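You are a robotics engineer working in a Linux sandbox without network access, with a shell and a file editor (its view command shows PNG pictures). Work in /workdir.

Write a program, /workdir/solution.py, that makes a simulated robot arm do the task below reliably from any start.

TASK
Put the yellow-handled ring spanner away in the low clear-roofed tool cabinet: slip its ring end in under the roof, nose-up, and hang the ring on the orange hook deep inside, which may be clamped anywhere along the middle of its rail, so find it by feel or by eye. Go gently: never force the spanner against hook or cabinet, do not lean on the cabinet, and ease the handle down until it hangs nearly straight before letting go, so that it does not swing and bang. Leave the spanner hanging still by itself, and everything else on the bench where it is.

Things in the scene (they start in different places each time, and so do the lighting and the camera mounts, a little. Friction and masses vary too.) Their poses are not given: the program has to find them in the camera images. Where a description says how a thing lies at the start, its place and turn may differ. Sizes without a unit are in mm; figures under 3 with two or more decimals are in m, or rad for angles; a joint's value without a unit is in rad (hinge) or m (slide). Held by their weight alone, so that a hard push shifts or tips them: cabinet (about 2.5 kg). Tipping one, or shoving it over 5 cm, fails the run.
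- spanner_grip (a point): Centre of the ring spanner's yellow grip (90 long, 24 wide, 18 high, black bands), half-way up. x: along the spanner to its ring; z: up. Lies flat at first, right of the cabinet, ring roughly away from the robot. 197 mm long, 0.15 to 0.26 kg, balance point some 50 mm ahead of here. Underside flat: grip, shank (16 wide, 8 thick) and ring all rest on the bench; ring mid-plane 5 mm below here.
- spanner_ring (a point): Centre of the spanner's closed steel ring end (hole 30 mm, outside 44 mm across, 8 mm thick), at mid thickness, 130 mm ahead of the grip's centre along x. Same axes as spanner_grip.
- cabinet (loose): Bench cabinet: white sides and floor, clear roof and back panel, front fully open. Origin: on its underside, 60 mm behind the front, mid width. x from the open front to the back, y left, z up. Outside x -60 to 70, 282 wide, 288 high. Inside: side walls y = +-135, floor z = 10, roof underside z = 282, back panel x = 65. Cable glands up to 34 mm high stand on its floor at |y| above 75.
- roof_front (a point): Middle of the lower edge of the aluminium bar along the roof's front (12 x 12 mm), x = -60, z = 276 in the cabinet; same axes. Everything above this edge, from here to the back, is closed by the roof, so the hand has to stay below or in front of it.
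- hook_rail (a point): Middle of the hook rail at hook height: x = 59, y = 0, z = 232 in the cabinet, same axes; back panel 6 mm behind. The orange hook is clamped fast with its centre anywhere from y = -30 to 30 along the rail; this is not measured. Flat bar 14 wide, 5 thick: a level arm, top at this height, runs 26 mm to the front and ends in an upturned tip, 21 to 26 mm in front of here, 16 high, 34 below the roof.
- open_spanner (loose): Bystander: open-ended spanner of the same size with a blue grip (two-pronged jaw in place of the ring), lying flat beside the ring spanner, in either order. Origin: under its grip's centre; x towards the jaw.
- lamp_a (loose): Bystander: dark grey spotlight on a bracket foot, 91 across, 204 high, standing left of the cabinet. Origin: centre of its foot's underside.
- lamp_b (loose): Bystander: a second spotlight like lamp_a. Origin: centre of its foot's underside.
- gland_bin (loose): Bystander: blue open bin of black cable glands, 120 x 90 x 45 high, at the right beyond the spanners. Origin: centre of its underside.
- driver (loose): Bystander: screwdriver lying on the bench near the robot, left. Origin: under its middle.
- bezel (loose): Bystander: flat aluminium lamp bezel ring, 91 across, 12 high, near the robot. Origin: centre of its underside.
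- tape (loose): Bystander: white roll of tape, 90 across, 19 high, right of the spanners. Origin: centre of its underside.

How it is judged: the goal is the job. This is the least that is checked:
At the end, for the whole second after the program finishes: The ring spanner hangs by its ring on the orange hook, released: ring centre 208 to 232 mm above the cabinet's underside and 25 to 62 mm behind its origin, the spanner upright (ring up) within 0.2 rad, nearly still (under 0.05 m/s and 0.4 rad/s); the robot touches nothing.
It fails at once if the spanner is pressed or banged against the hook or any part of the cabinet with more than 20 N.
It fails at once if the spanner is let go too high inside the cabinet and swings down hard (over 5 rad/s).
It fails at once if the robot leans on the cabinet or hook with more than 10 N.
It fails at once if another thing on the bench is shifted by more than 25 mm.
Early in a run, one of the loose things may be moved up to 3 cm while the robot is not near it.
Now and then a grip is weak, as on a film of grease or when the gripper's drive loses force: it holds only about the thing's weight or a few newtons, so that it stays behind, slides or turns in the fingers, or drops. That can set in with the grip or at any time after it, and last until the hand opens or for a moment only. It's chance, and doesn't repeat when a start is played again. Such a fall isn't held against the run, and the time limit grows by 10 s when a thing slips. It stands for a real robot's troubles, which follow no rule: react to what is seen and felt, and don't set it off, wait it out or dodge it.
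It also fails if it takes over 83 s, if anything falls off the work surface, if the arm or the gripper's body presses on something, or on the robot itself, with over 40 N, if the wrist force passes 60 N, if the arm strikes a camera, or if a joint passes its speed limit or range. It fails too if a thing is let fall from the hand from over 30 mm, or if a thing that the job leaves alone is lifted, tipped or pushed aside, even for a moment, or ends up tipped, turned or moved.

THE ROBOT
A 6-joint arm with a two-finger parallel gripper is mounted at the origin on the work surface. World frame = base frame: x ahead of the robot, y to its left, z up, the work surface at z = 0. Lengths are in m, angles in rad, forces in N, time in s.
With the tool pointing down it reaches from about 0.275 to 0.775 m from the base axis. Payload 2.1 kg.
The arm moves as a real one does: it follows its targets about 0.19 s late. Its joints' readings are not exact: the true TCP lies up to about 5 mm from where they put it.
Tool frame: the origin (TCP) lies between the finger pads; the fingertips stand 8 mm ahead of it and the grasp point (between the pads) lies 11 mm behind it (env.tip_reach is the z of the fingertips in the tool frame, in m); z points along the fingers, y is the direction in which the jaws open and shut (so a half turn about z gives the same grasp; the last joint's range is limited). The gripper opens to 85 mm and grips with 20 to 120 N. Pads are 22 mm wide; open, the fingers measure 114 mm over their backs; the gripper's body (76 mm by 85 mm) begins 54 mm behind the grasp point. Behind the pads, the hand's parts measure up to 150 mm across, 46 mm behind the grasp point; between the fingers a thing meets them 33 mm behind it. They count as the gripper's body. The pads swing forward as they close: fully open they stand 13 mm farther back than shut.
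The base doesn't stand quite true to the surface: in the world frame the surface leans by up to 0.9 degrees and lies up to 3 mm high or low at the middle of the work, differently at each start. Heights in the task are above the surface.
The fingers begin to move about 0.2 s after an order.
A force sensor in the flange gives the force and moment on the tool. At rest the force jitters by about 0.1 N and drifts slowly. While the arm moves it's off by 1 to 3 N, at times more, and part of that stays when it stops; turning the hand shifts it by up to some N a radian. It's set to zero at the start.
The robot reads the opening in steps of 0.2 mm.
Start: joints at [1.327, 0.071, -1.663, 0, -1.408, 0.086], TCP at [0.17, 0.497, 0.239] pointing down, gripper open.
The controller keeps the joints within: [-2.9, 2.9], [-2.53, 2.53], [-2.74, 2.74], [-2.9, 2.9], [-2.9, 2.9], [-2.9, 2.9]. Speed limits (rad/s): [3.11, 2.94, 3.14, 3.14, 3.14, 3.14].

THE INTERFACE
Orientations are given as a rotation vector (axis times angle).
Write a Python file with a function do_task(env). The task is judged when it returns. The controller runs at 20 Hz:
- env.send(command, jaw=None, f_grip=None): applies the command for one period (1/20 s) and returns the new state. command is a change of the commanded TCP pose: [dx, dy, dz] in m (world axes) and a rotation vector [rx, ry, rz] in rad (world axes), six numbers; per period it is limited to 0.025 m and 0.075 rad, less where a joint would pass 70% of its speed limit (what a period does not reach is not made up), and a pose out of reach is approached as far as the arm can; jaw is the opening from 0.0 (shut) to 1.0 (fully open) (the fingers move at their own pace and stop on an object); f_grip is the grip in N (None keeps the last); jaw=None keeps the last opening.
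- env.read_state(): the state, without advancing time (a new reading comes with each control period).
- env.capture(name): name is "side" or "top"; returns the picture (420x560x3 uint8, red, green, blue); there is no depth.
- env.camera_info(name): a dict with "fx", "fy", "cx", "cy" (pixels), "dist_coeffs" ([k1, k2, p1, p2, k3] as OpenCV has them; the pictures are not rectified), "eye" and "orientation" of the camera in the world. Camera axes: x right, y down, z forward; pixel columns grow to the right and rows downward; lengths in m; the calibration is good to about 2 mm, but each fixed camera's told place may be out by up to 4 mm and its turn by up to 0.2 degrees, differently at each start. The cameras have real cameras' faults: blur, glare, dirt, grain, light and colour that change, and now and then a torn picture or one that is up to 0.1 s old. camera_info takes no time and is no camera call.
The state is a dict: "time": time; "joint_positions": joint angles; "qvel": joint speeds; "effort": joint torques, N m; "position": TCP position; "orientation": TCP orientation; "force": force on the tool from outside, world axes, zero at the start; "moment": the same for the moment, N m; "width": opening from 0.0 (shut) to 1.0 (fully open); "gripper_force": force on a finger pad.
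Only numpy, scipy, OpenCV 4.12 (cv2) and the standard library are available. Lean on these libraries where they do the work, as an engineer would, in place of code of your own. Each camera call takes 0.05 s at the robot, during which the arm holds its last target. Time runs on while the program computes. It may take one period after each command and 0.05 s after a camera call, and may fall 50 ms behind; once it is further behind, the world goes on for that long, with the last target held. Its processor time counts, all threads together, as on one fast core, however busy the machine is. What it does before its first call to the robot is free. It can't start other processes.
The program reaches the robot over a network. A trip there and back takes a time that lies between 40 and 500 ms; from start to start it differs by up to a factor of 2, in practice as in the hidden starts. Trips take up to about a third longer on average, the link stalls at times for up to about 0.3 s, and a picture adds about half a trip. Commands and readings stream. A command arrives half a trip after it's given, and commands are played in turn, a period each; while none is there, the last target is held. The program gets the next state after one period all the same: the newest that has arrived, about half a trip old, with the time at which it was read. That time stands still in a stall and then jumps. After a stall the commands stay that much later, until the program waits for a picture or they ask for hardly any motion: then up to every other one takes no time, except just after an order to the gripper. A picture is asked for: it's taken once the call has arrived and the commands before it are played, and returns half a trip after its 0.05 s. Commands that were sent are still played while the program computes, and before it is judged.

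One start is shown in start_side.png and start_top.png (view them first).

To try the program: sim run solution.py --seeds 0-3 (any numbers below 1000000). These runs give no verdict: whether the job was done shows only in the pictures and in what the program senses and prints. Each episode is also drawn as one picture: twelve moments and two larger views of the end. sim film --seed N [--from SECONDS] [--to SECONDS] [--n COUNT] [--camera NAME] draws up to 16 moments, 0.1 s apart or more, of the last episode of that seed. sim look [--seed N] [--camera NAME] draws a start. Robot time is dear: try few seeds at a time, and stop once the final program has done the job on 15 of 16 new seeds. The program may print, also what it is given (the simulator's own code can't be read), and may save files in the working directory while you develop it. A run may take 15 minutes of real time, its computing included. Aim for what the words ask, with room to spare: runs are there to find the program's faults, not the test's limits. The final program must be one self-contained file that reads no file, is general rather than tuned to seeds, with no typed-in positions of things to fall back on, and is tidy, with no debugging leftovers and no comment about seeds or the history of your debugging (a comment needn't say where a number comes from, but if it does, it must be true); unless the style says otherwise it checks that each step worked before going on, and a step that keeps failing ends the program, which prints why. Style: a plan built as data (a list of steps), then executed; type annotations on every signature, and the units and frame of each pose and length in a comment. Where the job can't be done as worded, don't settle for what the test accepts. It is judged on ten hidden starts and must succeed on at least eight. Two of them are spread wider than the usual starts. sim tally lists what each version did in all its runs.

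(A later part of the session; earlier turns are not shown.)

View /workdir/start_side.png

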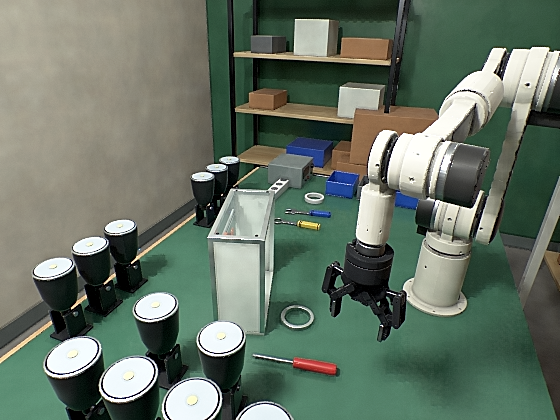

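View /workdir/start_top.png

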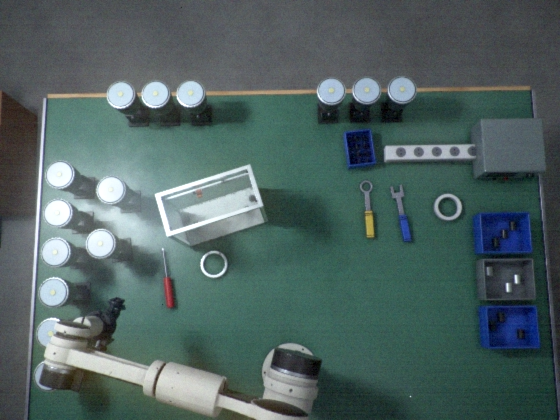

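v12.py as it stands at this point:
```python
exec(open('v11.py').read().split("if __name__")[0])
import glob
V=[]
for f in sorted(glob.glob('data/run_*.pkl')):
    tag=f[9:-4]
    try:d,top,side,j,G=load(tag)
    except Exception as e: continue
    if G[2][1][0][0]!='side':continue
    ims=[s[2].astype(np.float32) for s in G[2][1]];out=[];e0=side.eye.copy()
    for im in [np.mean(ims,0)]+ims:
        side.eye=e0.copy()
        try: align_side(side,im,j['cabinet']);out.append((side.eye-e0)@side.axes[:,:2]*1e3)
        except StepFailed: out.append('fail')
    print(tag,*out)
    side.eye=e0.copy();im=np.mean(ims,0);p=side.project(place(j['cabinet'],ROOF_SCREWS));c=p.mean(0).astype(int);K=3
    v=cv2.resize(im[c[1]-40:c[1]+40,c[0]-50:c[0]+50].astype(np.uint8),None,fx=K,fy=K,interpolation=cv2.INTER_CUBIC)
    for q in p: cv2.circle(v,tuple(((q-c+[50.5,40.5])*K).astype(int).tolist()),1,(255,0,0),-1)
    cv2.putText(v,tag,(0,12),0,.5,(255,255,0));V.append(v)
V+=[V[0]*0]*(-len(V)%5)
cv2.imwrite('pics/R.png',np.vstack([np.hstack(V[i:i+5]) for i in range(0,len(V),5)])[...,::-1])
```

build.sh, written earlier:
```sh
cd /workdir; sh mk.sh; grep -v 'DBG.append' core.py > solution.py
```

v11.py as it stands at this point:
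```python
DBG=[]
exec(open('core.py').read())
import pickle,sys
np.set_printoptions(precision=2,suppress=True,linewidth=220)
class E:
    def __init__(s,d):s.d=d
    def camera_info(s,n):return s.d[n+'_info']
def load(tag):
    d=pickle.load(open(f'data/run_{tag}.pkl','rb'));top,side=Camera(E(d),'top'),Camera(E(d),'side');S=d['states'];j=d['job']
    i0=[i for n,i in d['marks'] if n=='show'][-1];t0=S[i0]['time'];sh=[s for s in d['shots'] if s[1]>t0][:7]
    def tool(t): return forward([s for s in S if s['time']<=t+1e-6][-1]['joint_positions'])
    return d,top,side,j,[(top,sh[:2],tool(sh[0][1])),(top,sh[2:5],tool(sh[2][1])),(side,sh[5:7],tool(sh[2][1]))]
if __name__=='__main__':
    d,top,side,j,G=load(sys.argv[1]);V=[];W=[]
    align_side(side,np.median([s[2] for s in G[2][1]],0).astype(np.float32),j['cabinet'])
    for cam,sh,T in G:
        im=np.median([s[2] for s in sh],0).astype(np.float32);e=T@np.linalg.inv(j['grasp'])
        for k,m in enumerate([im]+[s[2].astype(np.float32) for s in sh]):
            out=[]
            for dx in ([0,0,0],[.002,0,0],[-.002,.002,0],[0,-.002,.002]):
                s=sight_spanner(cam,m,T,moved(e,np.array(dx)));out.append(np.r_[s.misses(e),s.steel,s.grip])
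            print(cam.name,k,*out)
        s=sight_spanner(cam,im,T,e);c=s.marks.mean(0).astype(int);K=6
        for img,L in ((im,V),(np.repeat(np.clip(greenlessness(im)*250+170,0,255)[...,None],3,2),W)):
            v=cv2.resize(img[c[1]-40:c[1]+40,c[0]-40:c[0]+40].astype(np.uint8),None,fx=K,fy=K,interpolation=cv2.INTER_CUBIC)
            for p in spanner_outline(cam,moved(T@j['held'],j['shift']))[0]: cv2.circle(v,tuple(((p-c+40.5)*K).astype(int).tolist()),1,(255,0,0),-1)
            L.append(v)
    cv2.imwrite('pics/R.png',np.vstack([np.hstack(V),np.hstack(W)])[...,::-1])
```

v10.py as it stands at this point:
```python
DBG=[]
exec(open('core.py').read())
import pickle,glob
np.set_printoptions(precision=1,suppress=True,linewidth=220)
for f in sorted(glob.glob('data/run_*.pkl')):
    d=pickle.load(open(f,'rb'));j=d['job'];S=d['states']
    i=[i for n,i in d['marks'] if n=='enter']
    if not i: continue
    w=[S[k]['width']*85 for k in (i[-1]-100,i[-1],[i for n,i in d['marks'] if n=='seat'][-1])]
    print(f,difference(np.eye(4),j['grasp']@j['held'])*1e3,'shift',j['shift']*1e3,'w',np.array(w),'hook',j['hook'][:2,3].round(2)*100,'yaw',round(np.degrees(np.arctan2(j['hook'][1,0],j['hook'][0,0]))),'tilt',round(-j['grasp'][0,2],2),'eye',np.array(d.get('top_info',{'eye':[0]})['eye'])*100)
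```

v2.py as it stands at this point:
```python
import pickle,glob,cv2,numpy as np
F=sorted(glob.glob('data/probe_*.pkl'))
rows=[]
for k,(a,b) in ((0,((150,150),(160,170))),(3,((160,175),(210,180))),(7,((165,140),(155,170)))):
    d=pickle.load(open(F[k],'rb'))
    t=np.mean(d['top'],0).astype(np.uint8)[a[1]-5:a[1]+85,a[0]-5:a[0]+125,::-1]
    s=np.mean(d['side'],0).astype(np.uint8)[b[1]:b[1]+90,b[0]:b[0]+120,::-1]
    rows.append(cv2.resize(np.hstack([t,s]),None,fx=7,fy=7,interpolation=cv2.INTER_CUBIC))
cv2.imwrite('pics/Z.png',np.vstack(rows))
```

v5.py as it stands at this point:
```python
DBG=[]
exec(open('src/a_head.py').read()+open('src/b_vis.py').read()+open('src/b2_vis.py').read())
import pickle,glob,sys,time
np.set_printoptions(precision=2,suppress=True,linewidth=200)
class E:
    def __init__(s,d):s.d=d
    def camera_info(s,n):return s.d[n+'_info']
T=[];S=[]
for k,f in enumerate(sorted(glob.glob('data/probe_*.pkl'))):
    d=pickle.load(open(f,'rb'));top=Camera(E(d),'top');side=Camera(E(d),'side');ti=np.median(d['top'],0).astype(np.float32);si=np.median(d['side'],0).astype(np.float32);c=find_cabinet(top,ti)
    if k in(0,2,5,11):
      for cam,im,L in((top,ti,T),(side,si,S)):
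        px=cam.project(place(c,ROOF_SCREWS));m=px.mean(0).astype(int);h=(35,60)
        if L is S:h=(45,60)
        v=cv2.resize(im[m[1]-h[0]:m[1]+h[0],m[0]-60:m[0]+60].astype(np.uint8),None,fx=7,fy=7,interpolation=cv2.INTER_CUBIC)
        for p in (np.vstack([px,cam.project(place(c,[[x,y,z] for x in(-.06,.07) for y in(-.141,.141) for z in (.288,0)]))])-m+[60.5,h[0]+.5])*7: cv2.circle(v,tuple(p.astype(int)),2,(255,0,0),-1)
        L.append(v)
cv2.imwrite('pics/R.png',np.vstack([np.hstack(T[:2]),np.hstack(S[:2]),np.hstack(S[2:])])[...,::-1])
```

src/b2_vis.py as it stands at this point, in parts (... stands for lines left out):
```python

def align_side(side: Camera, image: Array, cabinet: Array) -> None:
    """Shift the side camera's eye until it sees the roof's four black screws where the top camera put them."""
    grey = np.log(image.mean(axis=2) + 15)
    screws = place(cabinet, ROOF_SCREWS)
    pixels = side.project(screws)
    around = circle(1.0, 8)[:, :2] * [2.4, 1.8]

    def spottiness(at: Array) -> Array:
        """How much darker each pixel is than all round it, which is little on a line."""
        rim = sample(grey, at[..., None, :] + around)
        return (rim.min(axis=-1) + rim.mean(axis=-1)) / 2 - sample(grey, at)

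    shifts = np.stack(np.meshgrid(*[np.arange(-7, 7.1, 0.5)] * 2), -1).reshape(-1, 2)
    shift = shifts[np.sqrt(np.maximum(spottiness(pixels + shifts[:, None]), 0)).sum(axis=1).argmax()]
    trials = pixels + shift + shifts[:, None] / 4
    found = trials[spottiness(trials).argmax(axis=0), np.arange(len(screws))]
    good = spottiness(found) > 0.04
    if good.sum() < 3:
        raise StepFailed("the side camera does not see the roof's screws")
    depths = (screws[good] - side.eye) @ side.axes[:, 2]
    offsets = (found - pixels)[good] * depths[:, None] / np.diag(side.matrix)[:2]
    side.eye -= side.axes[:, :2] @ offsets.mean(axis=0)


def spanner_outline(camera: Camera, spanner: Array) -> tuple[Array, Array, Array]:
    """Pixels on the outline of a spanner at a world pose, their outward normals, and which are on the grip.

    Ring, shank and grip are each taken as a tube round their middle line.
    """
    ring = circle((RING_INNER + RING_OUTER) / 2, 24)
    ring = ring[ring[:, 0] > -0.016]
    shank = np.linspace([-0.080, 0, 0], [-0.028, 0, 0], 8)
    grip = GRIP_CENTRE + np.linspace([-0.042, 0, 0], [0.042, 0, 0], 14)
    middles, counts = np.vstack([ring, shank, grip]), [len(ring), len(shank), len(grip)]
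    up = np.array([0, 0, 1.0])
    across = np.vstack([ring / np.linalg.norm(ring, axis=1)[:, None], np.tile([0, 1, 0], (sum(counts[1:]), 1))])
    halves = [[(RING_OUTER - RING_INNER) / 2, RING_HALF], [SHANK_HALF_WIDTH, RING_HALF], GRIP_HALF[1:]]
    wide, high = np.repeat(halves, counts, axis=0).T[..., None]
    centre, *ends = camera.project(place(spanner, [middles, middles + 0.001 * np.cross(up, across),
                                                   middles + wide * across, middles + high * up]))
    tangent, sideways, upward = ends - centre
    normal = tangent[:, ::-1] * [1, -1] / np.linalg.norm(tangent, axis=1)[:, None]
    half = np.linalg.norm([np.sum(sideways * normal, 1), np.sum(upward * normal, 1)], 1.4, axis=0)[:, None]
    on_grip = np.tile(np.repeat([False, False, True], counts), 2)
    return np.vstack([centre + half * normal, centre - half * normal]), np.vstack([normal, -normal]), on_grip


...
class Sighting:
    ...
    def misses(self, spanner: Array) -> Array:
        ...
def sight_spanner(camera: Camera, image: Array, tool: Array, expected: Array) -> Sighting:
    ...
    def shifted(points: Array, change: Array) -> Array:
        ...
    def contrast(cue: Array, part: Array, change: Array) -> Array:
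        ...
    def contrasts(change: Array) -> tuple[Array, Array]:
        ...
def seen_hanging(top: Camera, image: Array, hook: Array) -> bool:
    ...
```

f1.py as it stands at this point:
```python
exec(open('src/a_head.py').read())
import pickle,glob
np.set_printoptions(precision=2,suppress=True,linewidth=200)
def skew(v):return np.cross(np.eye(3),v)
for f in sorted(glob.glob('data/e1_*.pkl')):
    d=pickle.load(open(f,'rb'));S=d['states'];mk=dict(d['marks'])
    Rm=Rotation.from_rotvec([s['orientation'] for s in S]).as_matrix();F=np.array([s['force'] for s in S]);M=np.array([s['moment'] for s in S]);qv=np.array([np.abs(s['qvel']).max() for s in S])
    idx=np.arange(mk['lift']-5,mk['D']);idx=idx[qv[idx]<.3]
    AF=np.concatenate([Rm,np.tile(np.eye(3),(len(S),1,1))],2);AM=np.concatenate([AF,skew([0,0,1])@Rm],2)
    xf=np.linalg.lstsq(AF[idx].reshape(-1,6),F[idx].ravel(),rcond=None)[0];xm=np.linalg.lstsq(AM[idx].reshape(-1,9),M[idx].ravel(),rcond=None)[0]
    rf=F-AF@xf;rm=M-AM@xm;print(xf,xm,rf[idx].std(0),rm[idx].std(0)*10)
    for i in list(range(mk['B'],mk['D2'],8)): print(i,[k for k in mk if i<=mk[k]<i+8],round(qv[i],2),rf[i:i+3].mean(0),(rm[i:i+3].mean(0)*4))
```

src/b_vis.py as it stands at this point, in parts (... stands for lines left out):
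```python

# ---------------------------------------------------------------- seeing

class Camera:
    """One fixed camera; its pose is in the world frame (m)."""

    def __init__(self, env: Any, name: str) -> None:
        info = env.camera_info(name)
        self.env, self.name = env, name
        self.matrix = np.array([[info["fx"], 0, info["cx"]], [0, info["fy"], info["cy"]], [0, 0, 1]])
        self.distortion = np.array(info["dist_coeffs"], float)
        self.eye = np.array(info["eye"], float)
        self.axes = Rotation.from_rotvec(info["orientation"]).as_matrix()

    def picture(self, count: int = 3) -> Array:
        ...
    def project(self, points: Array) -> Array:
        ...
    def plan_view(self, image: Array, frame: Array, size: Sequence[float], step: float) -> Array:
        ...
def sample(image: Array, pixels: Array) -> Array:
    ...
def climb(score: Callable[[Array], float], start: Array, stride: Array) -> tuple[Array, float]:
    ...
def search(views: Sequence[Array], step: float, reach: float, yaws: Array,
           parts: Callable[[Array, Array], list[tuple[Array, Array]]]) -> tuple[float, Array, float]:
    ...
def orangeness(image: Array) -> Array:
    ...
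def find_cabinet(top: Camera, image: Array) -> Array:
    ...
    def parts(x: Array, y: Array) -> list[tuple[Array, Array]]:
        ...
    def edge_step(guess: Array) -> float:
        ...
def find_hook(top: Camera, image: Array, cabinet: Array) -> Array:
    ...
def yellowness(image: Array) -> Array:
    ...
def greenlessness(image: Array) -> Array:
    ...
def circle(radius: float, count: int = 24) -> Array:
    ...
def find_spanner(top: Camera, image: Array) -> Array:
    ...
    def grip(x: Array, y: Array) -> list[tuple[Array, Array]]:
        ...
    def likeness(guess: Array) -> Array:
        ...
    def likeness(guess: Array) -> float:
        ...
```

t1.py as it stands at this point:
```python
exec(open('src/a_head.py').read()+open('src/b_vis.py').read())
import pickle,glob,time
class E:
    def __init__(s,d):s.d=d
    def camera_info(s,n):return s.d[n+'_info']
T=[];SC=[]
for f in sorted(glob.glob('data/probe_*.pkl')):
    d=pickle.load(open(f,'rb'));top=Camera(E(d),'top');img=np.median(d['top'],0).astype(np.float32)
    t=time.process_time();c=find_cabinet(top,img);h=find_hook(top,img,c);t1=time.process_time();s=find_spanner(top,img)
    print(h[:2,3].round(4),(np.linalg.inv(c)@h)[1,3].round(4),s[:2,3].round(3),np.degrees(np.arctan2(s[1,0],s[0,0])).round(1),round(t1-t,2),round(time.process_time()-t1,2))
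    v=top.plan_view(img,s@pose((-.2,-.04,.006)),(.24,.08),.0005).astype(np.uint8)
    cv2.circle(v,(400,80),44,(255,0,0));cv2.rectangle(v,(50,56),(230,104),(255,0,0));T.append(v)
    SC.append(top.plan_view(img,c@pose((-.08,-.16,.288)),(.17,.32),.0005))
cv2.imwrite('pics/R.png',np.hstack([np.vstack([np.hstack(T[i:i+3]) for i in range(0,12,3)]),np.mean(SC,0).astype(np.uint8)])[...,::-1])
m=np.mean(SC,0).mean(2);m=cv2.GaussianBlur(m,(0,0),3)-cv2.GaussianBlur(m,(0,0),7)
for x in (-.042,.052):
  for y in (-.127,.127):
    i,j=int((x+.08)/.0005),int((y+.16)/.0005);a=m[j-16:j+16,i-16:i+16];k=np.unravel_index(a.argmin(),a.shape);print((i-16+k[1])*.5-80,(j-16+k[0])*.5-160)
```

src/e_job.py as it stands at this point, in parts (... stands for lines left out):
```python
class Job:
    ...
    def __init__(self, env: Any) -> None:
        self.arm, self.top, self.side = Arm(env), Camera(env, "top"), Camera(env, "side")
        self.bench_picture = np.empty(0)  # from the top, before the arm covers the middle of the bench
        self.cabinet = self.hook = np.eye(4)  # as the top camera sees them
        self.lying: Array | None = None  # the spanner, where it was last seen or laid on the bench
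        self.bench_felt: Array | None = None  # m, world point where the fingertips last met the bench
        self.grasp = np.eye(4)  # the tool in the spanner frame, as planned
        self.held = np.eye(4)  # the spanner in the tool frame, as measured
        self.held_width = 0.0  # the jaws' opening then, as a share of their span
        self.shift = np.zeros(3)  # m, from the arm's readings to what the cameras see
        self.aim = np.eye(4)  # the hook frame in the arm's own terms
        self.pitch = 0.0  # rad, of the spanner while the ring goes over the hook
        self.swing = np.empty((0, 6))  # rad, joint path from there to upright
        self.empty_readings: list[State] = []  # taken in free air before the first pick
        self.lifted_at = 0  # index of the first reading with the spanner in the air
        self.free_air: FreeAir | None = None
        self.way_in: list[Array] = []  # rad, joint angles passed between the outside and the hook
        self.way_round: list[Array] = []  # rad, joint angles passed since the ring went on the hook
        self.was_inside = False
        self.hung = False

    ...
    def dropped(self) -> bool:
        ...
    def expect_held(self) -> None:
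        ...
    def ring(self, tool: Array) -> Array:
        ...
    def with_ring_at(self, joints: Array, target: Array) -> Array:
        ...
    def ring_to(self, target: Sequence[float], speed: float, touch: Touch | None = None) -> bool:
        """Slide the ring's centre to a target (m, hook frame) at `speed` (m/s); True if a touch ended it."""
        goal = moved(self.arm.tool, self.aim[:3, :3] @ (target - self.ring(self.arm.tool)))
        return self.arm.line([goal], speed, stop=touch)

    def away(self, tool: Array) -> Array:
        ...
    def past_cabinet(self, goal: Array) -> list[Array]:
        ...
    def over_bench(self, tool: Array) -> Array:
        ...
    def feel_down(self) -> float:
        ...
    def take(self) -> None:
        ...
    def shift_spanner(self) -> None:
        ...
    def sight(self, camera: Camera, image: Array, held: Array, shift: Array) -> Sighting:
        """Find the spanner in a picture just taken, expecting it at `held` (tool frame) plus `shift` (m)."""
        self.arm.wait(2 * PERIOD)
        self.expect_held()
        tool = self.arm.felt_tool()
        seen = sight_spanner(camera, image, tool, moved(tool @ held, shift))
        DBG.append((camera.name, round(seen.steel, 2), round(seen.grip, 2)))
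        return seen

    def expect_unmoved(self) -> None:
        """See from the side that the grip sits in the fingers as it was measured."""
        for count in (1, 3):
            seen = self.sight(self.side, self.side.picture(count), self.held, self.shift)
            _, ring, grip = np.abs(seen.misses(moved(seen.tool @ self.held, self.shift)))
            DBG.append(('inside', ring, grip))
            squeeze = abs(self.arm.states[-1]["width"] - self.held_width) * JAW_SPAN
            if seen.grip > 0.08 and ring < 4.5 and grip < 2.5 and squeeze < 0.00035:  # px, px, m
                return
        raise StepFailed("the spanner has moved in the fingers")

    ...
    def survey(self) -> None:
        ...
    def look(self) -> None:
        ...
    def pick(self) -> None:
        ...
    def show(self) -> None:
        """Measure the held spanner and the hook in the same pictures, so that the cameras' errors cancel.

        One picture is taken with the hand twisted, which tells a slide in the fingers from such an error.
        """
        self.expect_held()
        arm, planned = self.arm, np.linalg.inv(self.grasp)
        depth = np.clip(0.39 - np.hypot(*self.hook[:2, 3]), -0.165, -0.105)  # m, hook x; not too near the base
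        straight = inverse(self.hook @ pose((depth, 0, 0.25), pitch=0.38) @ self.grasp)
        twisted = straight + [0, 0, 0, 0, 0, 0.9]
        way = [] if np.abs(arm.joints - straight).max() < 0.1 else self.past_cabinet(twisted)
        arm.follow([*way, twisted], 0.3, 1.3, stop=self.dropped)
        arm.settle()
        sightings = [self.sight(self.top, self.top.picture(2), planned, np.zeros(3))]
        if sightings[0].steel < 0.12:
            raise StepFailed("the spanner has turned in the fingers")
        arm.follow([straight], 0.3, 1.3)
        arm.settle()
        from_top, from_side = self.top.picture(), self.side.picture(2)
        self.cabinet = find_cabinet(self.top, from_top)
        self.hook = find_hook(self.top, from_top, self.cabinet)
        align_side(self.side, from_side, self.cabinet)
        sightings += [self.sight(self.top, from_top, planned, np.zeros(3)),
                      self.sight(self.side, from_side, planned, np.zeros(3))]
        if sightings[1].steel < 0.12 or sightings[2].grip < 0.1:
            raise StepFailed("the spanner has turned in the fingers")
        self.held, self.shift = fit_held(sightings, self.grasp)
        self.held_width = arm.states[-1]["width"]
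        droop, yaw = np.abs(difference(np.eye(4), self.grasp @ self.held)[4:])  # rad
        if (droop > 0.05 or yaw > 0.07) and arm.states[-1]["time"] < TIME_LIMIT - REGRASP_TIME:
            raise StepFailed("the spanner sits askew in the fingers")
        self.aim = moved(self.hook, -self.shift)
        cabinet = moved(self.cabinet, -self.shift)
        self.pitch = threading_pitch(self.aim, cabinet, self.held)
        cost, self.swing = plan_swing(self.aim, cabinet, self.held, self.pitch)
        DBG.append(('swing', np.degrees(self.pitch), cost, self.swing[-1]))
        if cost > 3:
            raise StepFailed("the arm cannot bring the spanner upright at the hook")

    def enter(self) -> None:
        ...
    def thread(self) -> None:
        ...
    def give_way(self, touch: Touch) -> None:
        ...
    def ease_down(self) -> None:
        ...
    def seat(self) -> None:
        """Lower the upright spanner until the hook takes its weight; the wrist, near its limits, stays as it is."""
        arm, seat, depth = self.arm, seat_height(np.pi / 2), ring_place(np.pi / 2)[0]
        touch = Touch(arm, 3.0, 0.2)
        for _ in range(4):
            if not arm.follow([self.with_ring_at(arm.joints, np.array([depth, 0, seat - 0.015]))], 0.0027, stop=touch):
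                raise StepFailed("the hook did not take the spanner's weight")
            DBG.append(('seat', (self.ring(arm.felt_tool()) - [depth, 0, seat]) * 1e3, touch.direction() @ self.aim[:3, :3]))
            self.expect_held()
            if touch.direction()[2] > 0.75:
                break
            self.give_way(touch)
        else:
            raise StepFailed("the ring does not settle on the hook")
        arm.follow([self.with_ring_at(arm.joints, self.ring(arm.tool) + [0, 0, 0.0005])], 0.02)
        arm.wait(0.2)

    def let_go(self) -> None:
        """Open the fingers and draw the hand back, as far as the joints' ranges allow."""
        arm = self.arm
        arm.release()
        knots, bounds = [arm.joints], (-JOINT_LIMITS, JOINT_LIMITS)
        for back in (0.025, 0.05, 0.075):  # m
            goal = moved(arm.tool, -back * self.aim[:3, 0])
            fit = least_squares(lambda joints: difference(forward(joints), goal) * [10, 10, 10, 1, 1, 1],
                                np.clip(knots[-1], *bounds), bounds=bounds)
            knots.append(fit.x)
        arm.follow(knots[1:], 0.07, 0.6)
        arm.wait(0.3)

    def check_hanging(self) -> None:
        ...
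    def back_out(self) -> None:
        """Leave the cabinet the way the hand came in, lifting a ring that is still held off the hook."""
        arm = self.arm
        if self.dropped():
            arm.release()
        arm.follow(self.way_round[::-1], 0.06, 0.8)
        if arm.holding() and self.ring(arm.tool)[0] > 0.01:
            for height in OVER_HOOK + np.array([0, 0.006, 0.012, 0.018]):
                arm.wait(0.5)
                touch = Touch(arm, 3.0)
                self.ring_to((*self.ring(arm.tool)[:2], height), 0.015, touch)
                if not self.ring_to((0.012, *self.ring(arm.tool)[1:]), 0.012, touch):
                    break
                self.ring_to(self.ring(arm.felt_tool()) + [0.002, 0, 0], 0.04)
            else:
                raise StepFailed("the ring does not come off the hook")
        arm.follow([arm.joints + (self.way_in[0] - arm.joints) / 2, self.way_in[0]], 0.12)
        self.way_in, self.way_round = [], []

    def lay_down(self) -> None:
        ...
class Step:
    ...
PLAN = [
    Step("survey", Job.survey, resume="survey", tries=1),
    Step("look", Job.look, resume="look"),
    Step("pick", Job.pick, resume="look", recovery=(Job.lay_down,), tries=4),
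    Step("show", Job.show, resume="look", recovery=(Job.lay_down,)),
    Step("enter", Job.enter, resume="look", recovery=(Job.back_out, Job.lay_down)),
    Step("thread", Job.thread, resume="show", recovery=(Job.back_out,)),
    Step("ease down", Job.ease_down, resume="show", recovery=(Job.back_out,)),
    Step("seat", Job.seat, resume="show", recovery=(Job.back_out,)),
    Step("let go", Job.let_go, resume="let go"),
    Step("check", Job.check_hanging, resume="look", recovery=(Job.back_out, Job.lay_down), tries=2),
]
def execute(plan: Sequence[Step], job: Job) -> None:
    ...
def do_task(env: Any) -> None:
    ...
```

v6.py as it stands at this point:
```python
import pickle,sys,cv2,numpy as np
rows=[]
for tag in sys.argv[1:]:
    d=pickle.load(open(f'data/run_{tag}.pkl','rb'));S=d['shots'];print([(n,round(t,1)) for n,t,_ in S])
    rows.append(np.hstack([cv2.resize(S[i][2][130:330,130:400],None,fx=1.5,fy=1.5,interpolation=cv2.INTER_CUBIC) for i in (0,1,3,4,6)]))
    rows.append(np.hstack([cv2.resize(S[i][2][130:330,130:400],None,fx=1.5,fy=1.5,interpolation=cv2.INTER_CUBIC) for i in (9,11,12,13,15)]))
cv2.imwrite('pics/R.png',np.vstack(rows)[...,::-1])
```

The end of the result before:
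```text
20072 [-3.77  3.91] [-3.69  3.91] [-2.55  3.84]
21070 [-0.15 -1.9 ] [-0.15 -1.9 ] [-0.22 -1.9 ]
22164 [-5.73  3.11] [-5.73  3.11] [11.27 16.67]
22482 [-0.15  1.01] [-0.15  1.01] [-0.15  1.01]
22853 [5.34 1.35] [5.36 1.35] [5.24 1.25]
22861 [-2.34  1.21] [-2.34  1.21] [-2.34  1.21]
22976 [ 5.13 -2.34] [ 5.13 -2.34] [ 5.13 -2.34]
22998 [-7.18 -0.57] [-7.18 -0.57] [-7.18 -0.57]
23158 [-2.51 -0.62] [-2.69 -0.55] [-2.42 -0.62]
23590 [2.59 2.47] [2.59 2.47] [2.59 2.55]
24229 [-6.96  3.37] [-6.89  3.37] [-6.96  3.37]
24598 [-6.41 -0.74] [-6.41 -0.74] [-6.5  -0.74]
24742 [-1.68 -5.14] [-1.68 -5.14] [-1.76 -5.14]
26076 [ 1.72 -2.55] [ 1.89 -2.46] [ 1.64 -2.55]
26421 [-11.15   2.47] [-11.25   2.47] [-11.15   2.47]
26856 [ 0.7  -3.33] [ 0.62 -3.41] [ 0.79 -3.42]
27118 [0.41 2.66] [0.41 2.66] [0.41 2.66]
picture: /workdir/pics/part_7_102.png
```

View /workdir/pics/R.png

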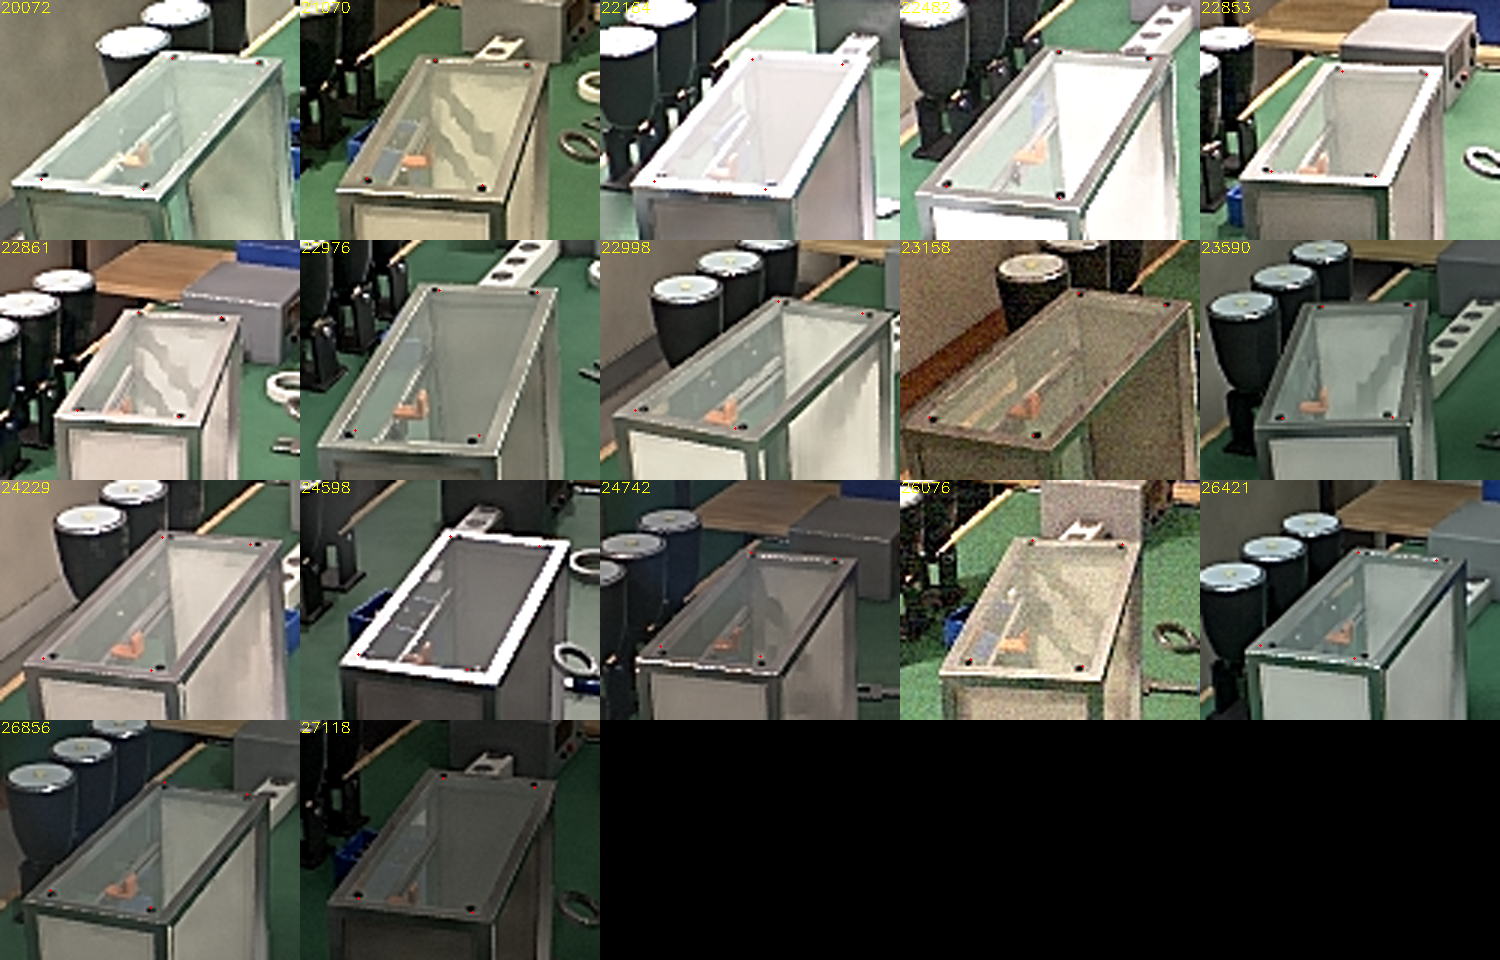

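```bash
cd /workdir && cat > v13.py <<'E'
exec(open('v11.py').read().split("if __name__")[0])
import glob
C=[]
for f in sorted(glob.glob('data/run_*.pkl')):
    try:d,top,side,j,G=load(f[9:-4])
    except Exception as e: continue
    if G[2][1][0][0]=='side':C.append((f,side,j['cabinet'],j['hook'],[s[2].astype(np.float32) for s in G[2][1]]))
for f in sorted(glob.glob('data/probe_*.pkl')):
    d=pickle.load(open(f,'rb'));top,side=Camera(E(d),'top'),Camera(E(d),'side');im=np.median(d['top'],0).astype(np.float32);c=find_cabinet(top,im)
    C.append((f,side,c,find_hook(top,im,c),[s.astype(np.float32) for s in d['side'][:2]]))
around=circle(1.,8)[:,:2]*[2.4,1.8];shifts=np.stack(np.meshgrid(*[np.arange(-7,7.1,.5)]*2),-1).reshape(-1,2)
def coarse(side,im,c,h,mode,prior,hk):
    grey=np.log(im.mean(2)+15);px=side.project(place(c,ROOF_SCREWS));at=px+shifts[:,None]
    rim=sample(grey,at[...,None,:]+around);mid=sample(grey,at)
    sp={'old':(rim.min(-1)+rim.mean(-1))/2-mid,'min':rim.min(-1)-mid,'opp':np.minimum(rim[...,:4],rim[...,4:]).mean(-1)-mid,'oppmin':(rim[...,:4]+rim[...,4:]).min(-1)/2-mid,
        'ms':rim.mean(-1)-1.0*rim.std(-1)-mid}[mode]
    sc=np.sqrt(np.maximum(sp,0)).sum(1)
    if hk:
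        o=cv2.GaussianBlur(orangeness(im),(0,0),1.);v=sample(o,side.project(place(h,HOOK_MIDDLE))+shifts);v=np.maximum(v-np.median(v),0);sc=sc+hk*v/max(v.max(),15)
    sc=sc*np.exp(-.5*prior*((shifts/[6,4])**2).sum(1))
    return shifts[sc.argmax()]
rng=np.random.default_rng(0);T=[]
for f,side,c,h,ims in C:
    t=coarse(side,np.mean(ims,0),c,h,'old',0,0);print(f[5:],t,end='; ')
    for g in (1,1.4,2):
        for b in (.01,.8):
            for n in (0,6):
                im=ims[len(T)%2];T.append((side,np.clip(cv2.GaussianBlur(np.clip(im*g,0,255),(0,0),b)+n*rng.standard_normal(im.shape[:2])[...,None],0,255).astype(np.float32),c,h,t))
print(len(T))
for mode in ('old','min','oppmin','ms'):
    for prior,hk in ((0,0),(1,0),(0,.5),(.5,.5),(1,.5),(.5,1)):
        e=np.array([np.abs(coarse(*x[:4],mode,prior,hk)-x[4]).max() for x in T]);print(mode,prior,hk,(e>1.1).sum(),(e>2.1).sum())
E
OMP_NUM_THREADS=1 python3 v13.py
```

```text
run_20072.pkl [ 1. -1.]; run_21070.pkl [0. 1.]; run_22164.pkl [ 1.5 -1.5]; run_22482.pkl [ 0.  -0.5]; run_22853.pkl [-2.  -0.5]; run_22861.pkl [0.5 0. ]; run_22976.pkl [-2.5  2. ]; run_22998.pkl [3. 0.]; run_23158.pkl [1. 0.]; run_23590.pkl [-1.5 -0.5]; run_24229.pkl [ 2.5 -1. ]; run_24598.pkl [2.  0.5]; run_24742.pkl [0.5 2. ]; run_26076.pkl [-0.5  1. ]; run_26421.pkl [ 3.5 -0.5]; run_26856.pkl [0. 1.]; run_27118.pkl [ 0. -1.]; probe_215122024.pkl [3. 0.]; probe_215135251.pkl [-1.5 -0.5]; probe_215135675.pkl [1.  0.5]; probe_215135716.pkl [0. 1.]; probe_215136145.pkl [0.5 0. ]; probe_215143566.pkl [ 0.  -0.5]; probe_215143689.pkl [ 0. -1.]; probe_215144158.pkl [ 1.  -0.5]; probe_215144814.pkl [0. 0.]; probe_215150689.pkl [0.  1.5]; probe_215150866.pkl [0.  3.5]; probe_215151782.pkl [-3.   0.5]; 348
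old 0 0 23 22
old 1 0 8 7
old 0 0.5 15 12
old 0.5 0.5 12 8
old 1 0.5 11 7
old 0.5 1 15 11
min 0 0 10 9
min 1 0 3 2
min 0 0.5 12 8
min 0.5 0.5 10 6
min 1 0.5 9 6
min 0.5 1 15 11
oppmin 0 0 20 20
oppmin 1 0 8 6
oppmin 0 0.5 17 13
oppmin 0.5 0.5 10 7
oppmin 1 0.5 10 6
oppmin 0.5 1 14 10
ms 0 0 12 10
ms 1 0 5 3
ms 0 0.5 14 10
ms 0.5 0.5 12 7
ms 1 0.5 11 6
ms 0.5 1 16 11
```

```bash
cd /workdir && python3 - <<'E'
def rep(f,a,b):
    s=open(f).read();assert a in s,(f,a);open(f,'w').write(s.replace(a,b,1))
s=open('src/b2_vis.py').read()
a=s.index('def align_side');b=s.index('def spanner_outline')
s=s[:a]+'''def align_side(side: Camera, image: Array, cabinet: Array) -> None:
    """Shift the side camera's eye until it sees the roof's four black screws where the top camera put them."""
    side.eye = side.told_eye
    grey = np.log(image.mean(axis=2) + 15)
    screws = place(cabinet, ROOF_SCREWS)
    pixels = side.project(screws)
    around = circle(1.0, 8)[:, :2] * [2.4, 1.8]  # px

    def spottiness(at: Array) -> Array:
        """How much darker each pixel is than all round it, which is nothing on a line or an edge."""
        return np.maximum(sample(grey, at[..., None, :] + around).min(axis=-1) - sample(grey, at), 0)

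    shifts = np.stack(np.meshgrid(*[np.arange(-7, 7.1, 0.5)] * 2), -1).reshape(-1, 2)  # px
    likelihood = np.exp(-0.5 * np.sum((shifts / [6, 4]) ** 2, axis=1))
    shift = shifts[np.argmax(likelihood * np.sqrt(spottiness(pixels + shifts[:, None])).sum(axis=1))]
    trials = pixels + shift + shifts[:, None] / 4
    found = trials[spottiness(trials).argmax(axis=0), np.arange(len(screws))]
    weights = np.minimum(spottiness(found), 0.1)
    if np.sum(weights > 0.02) < 2:
        print("The side camera does not see the roof's screws; its told place is used.")
        return
    depths = (screws - side.eye) @ side.axes[:, 2]
    offsets = (found - pixels) * depths[:, None] / np.diag(side.matrix)[:2]
    side.eye = side.told_eye - side.axes[:, :2] @ np.average(offsets, axis=0, weights=weights)


'''+s[b:]
open('src/b2_vis.py','w').write(s)
f='src/a_head.py' if 'class Camera' in open('src/a_head.py').read() else 'src/b_vis.py'
rep(f,'self.eye = np.array(info["eye"], float)','self.eye = self.told_eye = np.array(info["eye"], float)')
s=open('src/e_job.py').read()
a=s.index('        sightings = [self.sight(self.top, self.top.picture(2)');b=s.index('        self.held_width = arm.states')
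s=s[:a]+'''        seen_twisted = self.sight(self.top, self.top.picture(2), np.linalg.inv(self.grasp), np.zeros(3))
        if seen_twisted.steel < 0.12:
            raise StepFailed("the spanner has turned in the fingers")
        arm.follow([straight], 0.3, 1.3)
        arm.settle()
        try:
            self.measure(seen_twisted)
        except StepFailed:  # the pictures may be to blame, and new ones cost less than a new grasp
            self.measure(seen_twisted)
'''+s[b:]
s=s.replace("        arm, planned = self.arm, np.linalg.inv(self.grasp)\n","        arm = self.arm\n")
s=s.replace('''    def expect_unmoved(self)''','''    def measure(self, earlier: Sighting) -> None:
        """Find cabinet, hook and the spanner's seat in the hand from new pictures and an earlier sighting."""
        from_top, from_side = self.top.picture(), self.side.picture(2)
        self.cabinet = find_cabinet(self.top, from_top)
        self.hook = find_hook(self.top, from_top, self.cabinet)
        align_side(self.side, from_side, self.cabinet)
        above, beside = [self.sight(camera, image, np.linalg.inv(self.grasp), np.zeros(3))
                         for camera, image in ((self.top, from_top), (self.side, from_side))]
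        if above.steel < 0.12 or beside.grip < 0.1:
            raise StepFailed("the spanner has turned in the fingers")
        self.held, self.shift = fit_held([earlier, above, beside], self.grasp)

    def expect_unmoved(self)''')
s=s.replace('''        seen = sight_spanner(camera, image, tool, moved(tool @ held, shift))
        DBG.append((camera.name, round(seen.steel, 2), round(seen.grip, 2)))
        return seen
''','''        return sight_spanner(camera, image, tool, moved(tool @ held, shift))
''')
s=s.replace('''        return self.arm.line([goal], speed, stop=touch)
''','''        return self.arm.line([goal], speed, stop=touch)
''')
s=s.replace('''            if not arm.follow([self.with_ring_at(arm.joints, np.array([depth, 0, seat - 0.015]))], 0.0027, stop=touch):
''','''            lowest = self.with_ring_at(arm.joints, np.array([depth, 0, seat - 0.015]))
            if not arm.follow([lowest], 0.0027, stop=touch):
''')
s=s.replace("# m, world point where the fingertips last met the bench","# m, world x and y where the bench was last felt, and its rise there")
open('src/e_job.py','w').write(s)
E
sh build.sh; python3 v12.py; sim film --seed 103 --from 12 --to 22 --n 8 --camera top
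```

```text
20072 [-1.72  1.75] [-1.81  1.75] [-1.72  1.75]
21070 [-0.08 -1.98] [-0.08 -1.98] [-0.08 -1.98]
22164 [-5.48  3.33] [-5.39  3.32] [-5.47  3.34]
22482 [-0.15  0.87] [-0.08  0.87] [-0.24  0.87]
22853 [4.97 1.16] [5.65 1.45] [4.97 1.25]
22861 [-2.76 -1.33] [-2.76 -1.44] [-2.87 -1.23]
22976 [ 5.13 -2.27] [ 5.13 -2.27] [ 5.13 -2.2 ]
22998 [-6.94 -0.59] [-6.94 -0.59] [-6.94 -0.59]
23158 [-2.51 -0.71] [-2.76 -0.71] [-2.49 -0.78]
23590 [3.81 0.98] [3.81 0.98] [3.71 1.08]
24229 [-6.91  1.55] [-6.8   1.59] [-6.93  1.52]
24598 [-6.48 -0.67] [-6.48 -0.67] [-6.48 -0.67]
24742 [-1.68 -5.14] [-1.58 -5.14] [-1.76 -5.14]
26076 [ 1.72 -2.47] [ 1.89 -2.55] [ 1.55 -2.64]
26421 [-11.04   2.58] [-11.15   2.58] [-11.04   2.58]
26856 [ 0.81 -3.5 ] [ 0.64 -3.49] [ 0.81 -3.5 ]
27118 [0.41 2.57] [0.58 2.57] [0.34 2.57]
picture: /workdir/pics/part_8_103.png
```

```bash
cd /workdir && cat > v14.py <<'E'
src=open('v13.py').read().split("around=circle")[0];exec(src)
around=circle(1.,8)[:,:2]*[2.4,1.8];shifts=np.stack(np.meshgrid(*[np.arange(-7,7.1,.5)]*2),-1).reshape(-1,2)
for f,side,c,h,ims in C:
    grey=np.log(np.mean(ims,0).mean(2)+15);px=side.project(place(c,ROOF_SCREWS))
    sp=lambda at:np.maximum(sample(grey,at[...,None,:]+around).min(-1)-sample(grey,at),0)
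    sh=shifts[np.argmax(np.exp(-.5*((shifts/[6,4])**2).sum(1))*np.sqrt(sp(px+shifts[:,None])).sum(1))]
    tr=px+sh+shifts[:,None]/4;fo=tr[sp(tr).argmax(0),np.arange(4)]
    print(f[-10:-4],sh,'x',(fo-px)[:,0],'y',(fo-px)[:,1],'w',sp(fo))
E
python3 v14.py
```

View /workdir/pics/part_8_103.png

```text
_20072 [ 1. -1.] x [0.88 0.75 0.12 0.88] y [-0.25 -1.38  0.12 -1.38] w [0.53 0.99 0.2  1.46]
_21070 [0. 1.] x [-0.25 -0.25  0.25  0.38] y [0.88 1.25 0.25 0.75] w [0.49 1.82 0.69 1.47]
_22164 [ 2.5 -2. ] x [1.25 2.12 2.5  2.88] y [-0.88 -1.75 -0.38 -2.  ] w [0.29 0.41 0.06 0.31]
_22482 [ 0.  -0.5] x [-0.88  0.12  0.38  0.75] y [ 0.   -1.12  0.25 -0.75] w [1.04 1.31 1.07 1.23]
_22853 [-2.  -0.5] x [-1.   -2.38 -1.75 -2.  ] y [ 0.   -0.38 -0.75 -0.5 ] w [0.29 1.21 0.33 1.62]
_22861 [0.5 0. ] x [0.62 0.5  1.25 1.38] y [ 0.88 -0.5   1.38 -0.25] w [0.99 1.64 0.14 0.98]
_22976 [-2.5  2. ] x [-1.75 -2.62 -1.88 -2.38] y [0.25 2.   0.25 1.62] w [0.98 1.67 0.93 1.63]
_22998 [3. 0.] x [2.25 2.88 2.12 3.38] y [ 0.5  -0.5   1.   -0.38] w [0.55 1.07 0.25 1.01]
_23158 [1.  0.5] x [0.62 1.12 0.88 1.38] y [-0.25  0.12  0.62  0.62] w [1.05 1.62 0.65 1.57]
_23590 [-1.5 -0.5] x [-1.5  -2.   -3.25 -0.75] y [-0.25 -0.62 -2.25 -0.25] w [0.74 0.64 0.   0.82]
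_24229 [ 2.5 -0.5] x [2.25 2.88 2.88 3.  ] y [-0.12 -1.12  0.38 -1.  ] w [1.13 1.24 0.03 1.23]
_24598 [2.5 0.5] x [2.62 1.75 3.   2.12] y [ 0.38 -0.12  0.62  0.  ] w [0.93 0.41 0.6  0.53]
_24742 [0.5 2. ] x [0.5  0.25 0.5  1.12] y [1.25 2.5  1.38 2.25] w [0.65 1.23 0.3  0.88]
_26076 [-0.5  1. ] x [-0.5  -0.88 -0.5  -0.75] y [0.88 0.62 1.12 1.  ] w [1.04 1.63 0.45 1.42]
_26421 [ 3.5 -0.5] x [3.12 3.5  4.   4.12] y [-0.38 -0.88 -2.12  0.12] w [0.36 1.34 0.47 1.04]
_26856 [0. 1.] x [-0.38 -0.12 -0.38 -0.25] y [1.  1.  1.5 1.5] w [0.18 0.76 0.49 0.89]
_27118 [ 0. -1.] x [-0.12 -0.5   0.25 -0.38] y [-0.88 -1.25 -0.75 -1.12] w [0.8  1.42 0.58 1.19]
122024 [3. 0.] x [2.25 2.88 2.12 3.38] y [ 0.5  -0.5   1.   -0.38] w [0.53 1.05 0.23 0.98]
135251 [-1.5 -0.5] x [-1.5  -2.   -3.25 -0.5 ] y [-0.25 -0.62 -2.25 -0.38] w [0.74 0.65 0.   0.81]
135675 [1.  0.5] x [0.5  1.   0.88 1.5 ] y [-0.25  0.12  0.62  0.75] w [1.03 1.43 0.7  1.61]
135716 [0. 1.] x [-0.25 -0.25  0.25  0.38] y [0.88 1.25 0.25 0.75] w [0.49 1.83 0.67 1.39]
136145 [0.5 0. ] x [0.62 0.5  0.25 0.62] y [ 0.38  0.25  1.38 -0.38] w [0.34 0.72 0.07 0.38]
143566 [ 0.  -0.5] x [-0.88  0.12  0.38  0.75] y [ 0.   -1.12  0.25 -0.75] w [1.02 1.3  1.05 1.23]
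143689 [ 0. -1.] x [-0.12 -0.5   0.25 -0.25] y [-1.   -1.12 -0.75 -1.12] w [0.86 1.49 0.66 1.2 ]
144158 [ 1.  -0.5] x [0.75 0.75 0.88 0.75] y [-0.38 -1.12 -0.25 -1.12] w [1.27 1.15 0.61 1.37]
144814 [0. 0.] x [-0.12  0.    0.5   0.25] y [-0.5   0.    0.25  0.25] w [0.87 1.56 0.56 1.37]
150689 [0. 1.] x [-0.25 -0.25  0.25  0.  ] y [1.25 1.   1.62 1.5 ] w [0.52 0.94 0.1  0.84]
150866 [0.  3.5] x [ 0.12  0.38 -1.75 -0.25] y [3.   4.   1.75 4.12] w [0.42 0.93 0.   0.51]
151782 [-3.   0.5] x [-3.  -4.  -2.5 -3.5] y [0.38 0.88 0.5  0.5 ] w [0.18 1.   0.33 1.05]
```

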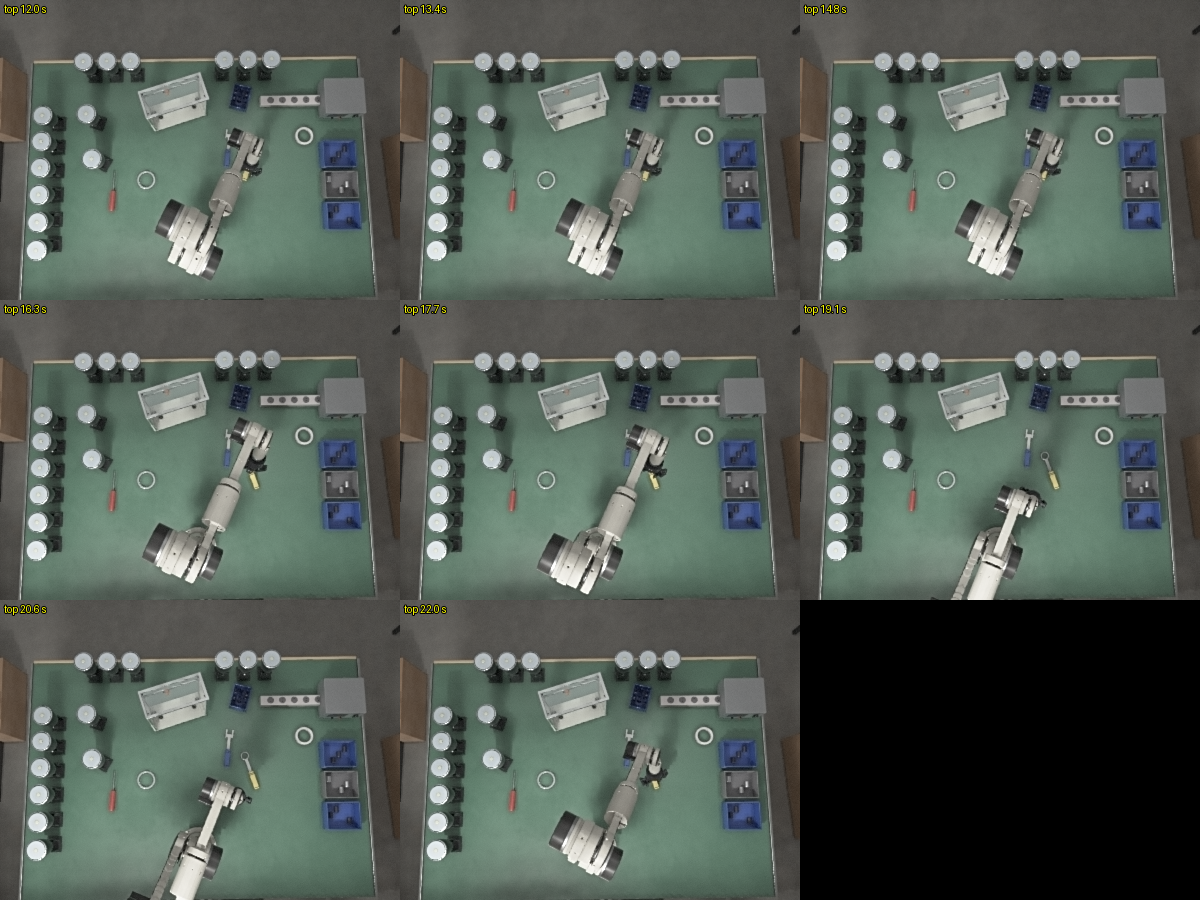

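```bash
cd /workdir && sed -i 's/weights = np.minimum(spottiness(found), 0.1)/weights = np.minimum(spottiness(found), 0.5)/; s/np.sum(weights > 0.02) < 2/np.sum(weights > 0.04) < 2/' src/b2_vis.py && sh build.sh && awk 'length>120{print FNR": "length}' solution.py; sim run solution.py --seeds 102,104-107 | grep -v -e ': done$' -e printed | sed 's/(forces.*limit)//'
```

```text
seed 102: ran (49.35 s, 2.22 s of it while the program computed)
  peaks : {'wrist_N': 16.9, 'joint_speed': 0.4}
    The spanner hangs on the hook.
seed 104: ran (47.68 s, 1.83 s of it while the program computed)
  peaks : {'wrist_N': 17.68, 'joint_speed': 0.43}
    The spanner hangs on the hook.
seed 105: ran (45.68 s, 1.53 s of it while the program computed)
  peaks : {'wrist_N': 21.54, 'joint_speed': 0.42}
    The spanner hangs on the hook.
seed 106: ran (46.92 s, 1.43 s of it while the program computed)
  peaks : {'wrist_N': 11.85, 'joint_speed': 0.39}
    The spanner hangs on the hook.
seed 107: ran (43.45 s, 1.17 s of it while the program computed)
  peaks : {'wrist_N': 15.08, 'joint_speed': 0.43}
    The spanner hangs on the hook.
seed 102 drawn, picture: /workdir/pics/film_57_102.png
seed 104 drawn, picture: /workdir/pics/film_57_104.png
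seed 105 drawn, picture: /workdir/pics/film_57_105.png
seed 106 drawn, picture: /workdir/pics/film_57_106.png
seed 107 drawn, picture: /workdir/pics/film_57_107.png
5 run
```

```bash
cd /workdir && cat > ends.py <<'E'
import cv2,sys,glob,os,numpy as np
V=[]
for s in sys.argv[1:]:
    f=max(glob.glob(f'pics/film_*_{s}.png'),key=os.path.getmtime);v=cv2.imread(f)[675+120:675+400,600+130:600+480];v=cv2.resize(v,None,fx=1.45,fy=1.45,interpolation=cv2.INTER_CUBIC);cv2.putText(v,s,(4,20),0,.7,(0,255,255),2);V.append(v)
V+=[V[0]*0]*(-len(V)%3);cv2.imwrite('pics/R.png',np.vstack([np.hstack(V[i:i+3]) for i in range(0,len(V),3)]))
E
python3 ends.py 100 101 102 103 104 105 106 107
```

View /workdir/pics/R.png

```bash
cd /workdir && sim run solution.py --seeds 108-113 | grep -v -e ': done$' -e printed -e drawn | sed 's/(forces.*limit)//'
```

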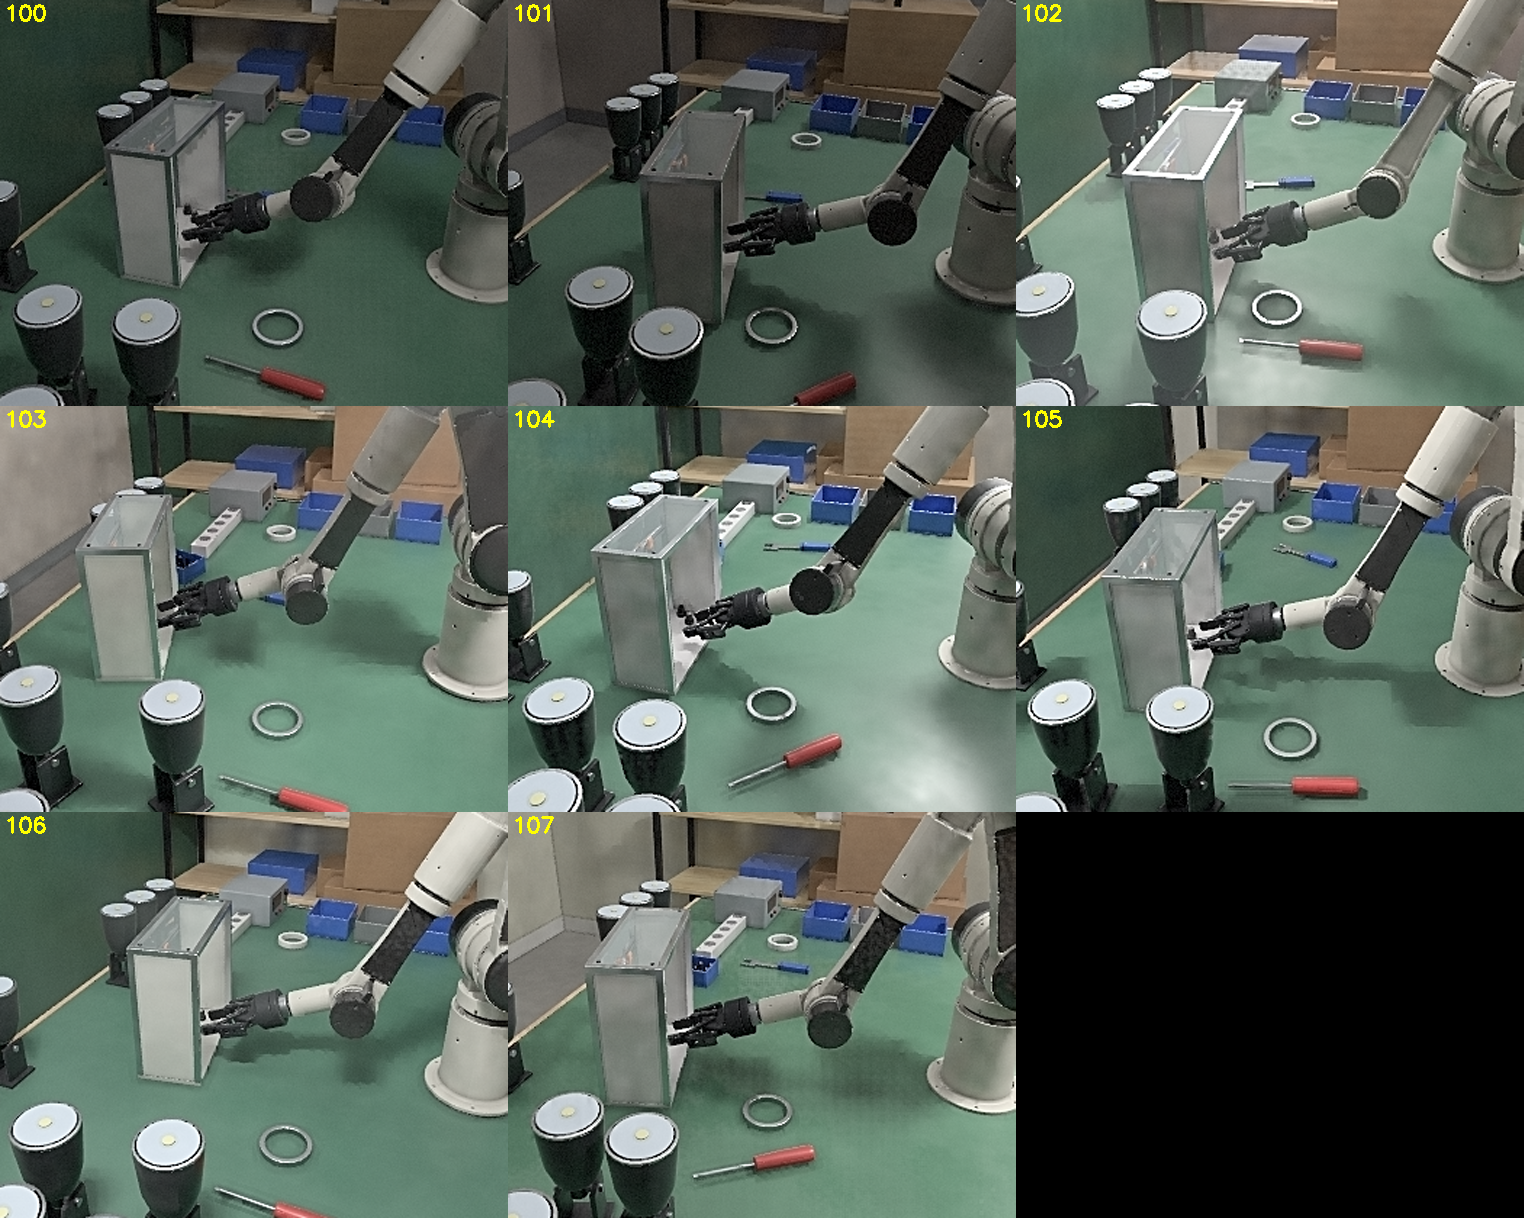

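```text
seed 108: ran (45.98 s, 1.56 s of it while the program computed)
  peaks : {'wrist_N': 31.13, 'joint_speed': 0.4}
    The spanner hangs on the hook.
seed 109: ran (82.28 s, 3.52 s of it while the program computed)
  peaks : {'wrist_N': 23.03, 'joint_speed': 0.44}
     14.3 s  pick: the spanner has left the fingers
     33.3 s  show: the spanner sits askew in the fingers
    The spanner hangs on the hook.
seed 110: ran (45.77 s, 2.73 s of it while the program computed)
  peaks : {'wrist_N': 13.82, 'joint_speed': 0.43}
    The spanner hangs on the hook.
seed 111: ran (46.23 s, 1.48 s of it while the program computed)
  peaks : {'wrist_N': 15.62, 'joint_speed': 0.41}
    The spanner hangs on the hook.
seed 112: ran (47.53 s, 1.32 s of it while the program computed)
  peaks : {'wrist_N': 13.96, 'joint_speed': 0.42}
    The spanner hangs on the hook.
seed 113: ran (45.11 s, 1.72 s of it while the program computed)
  peaks : {'wrist_N': 12.42, 'joint_speed': 0.41}
    The spanner hangs on the hook.
6 run
```

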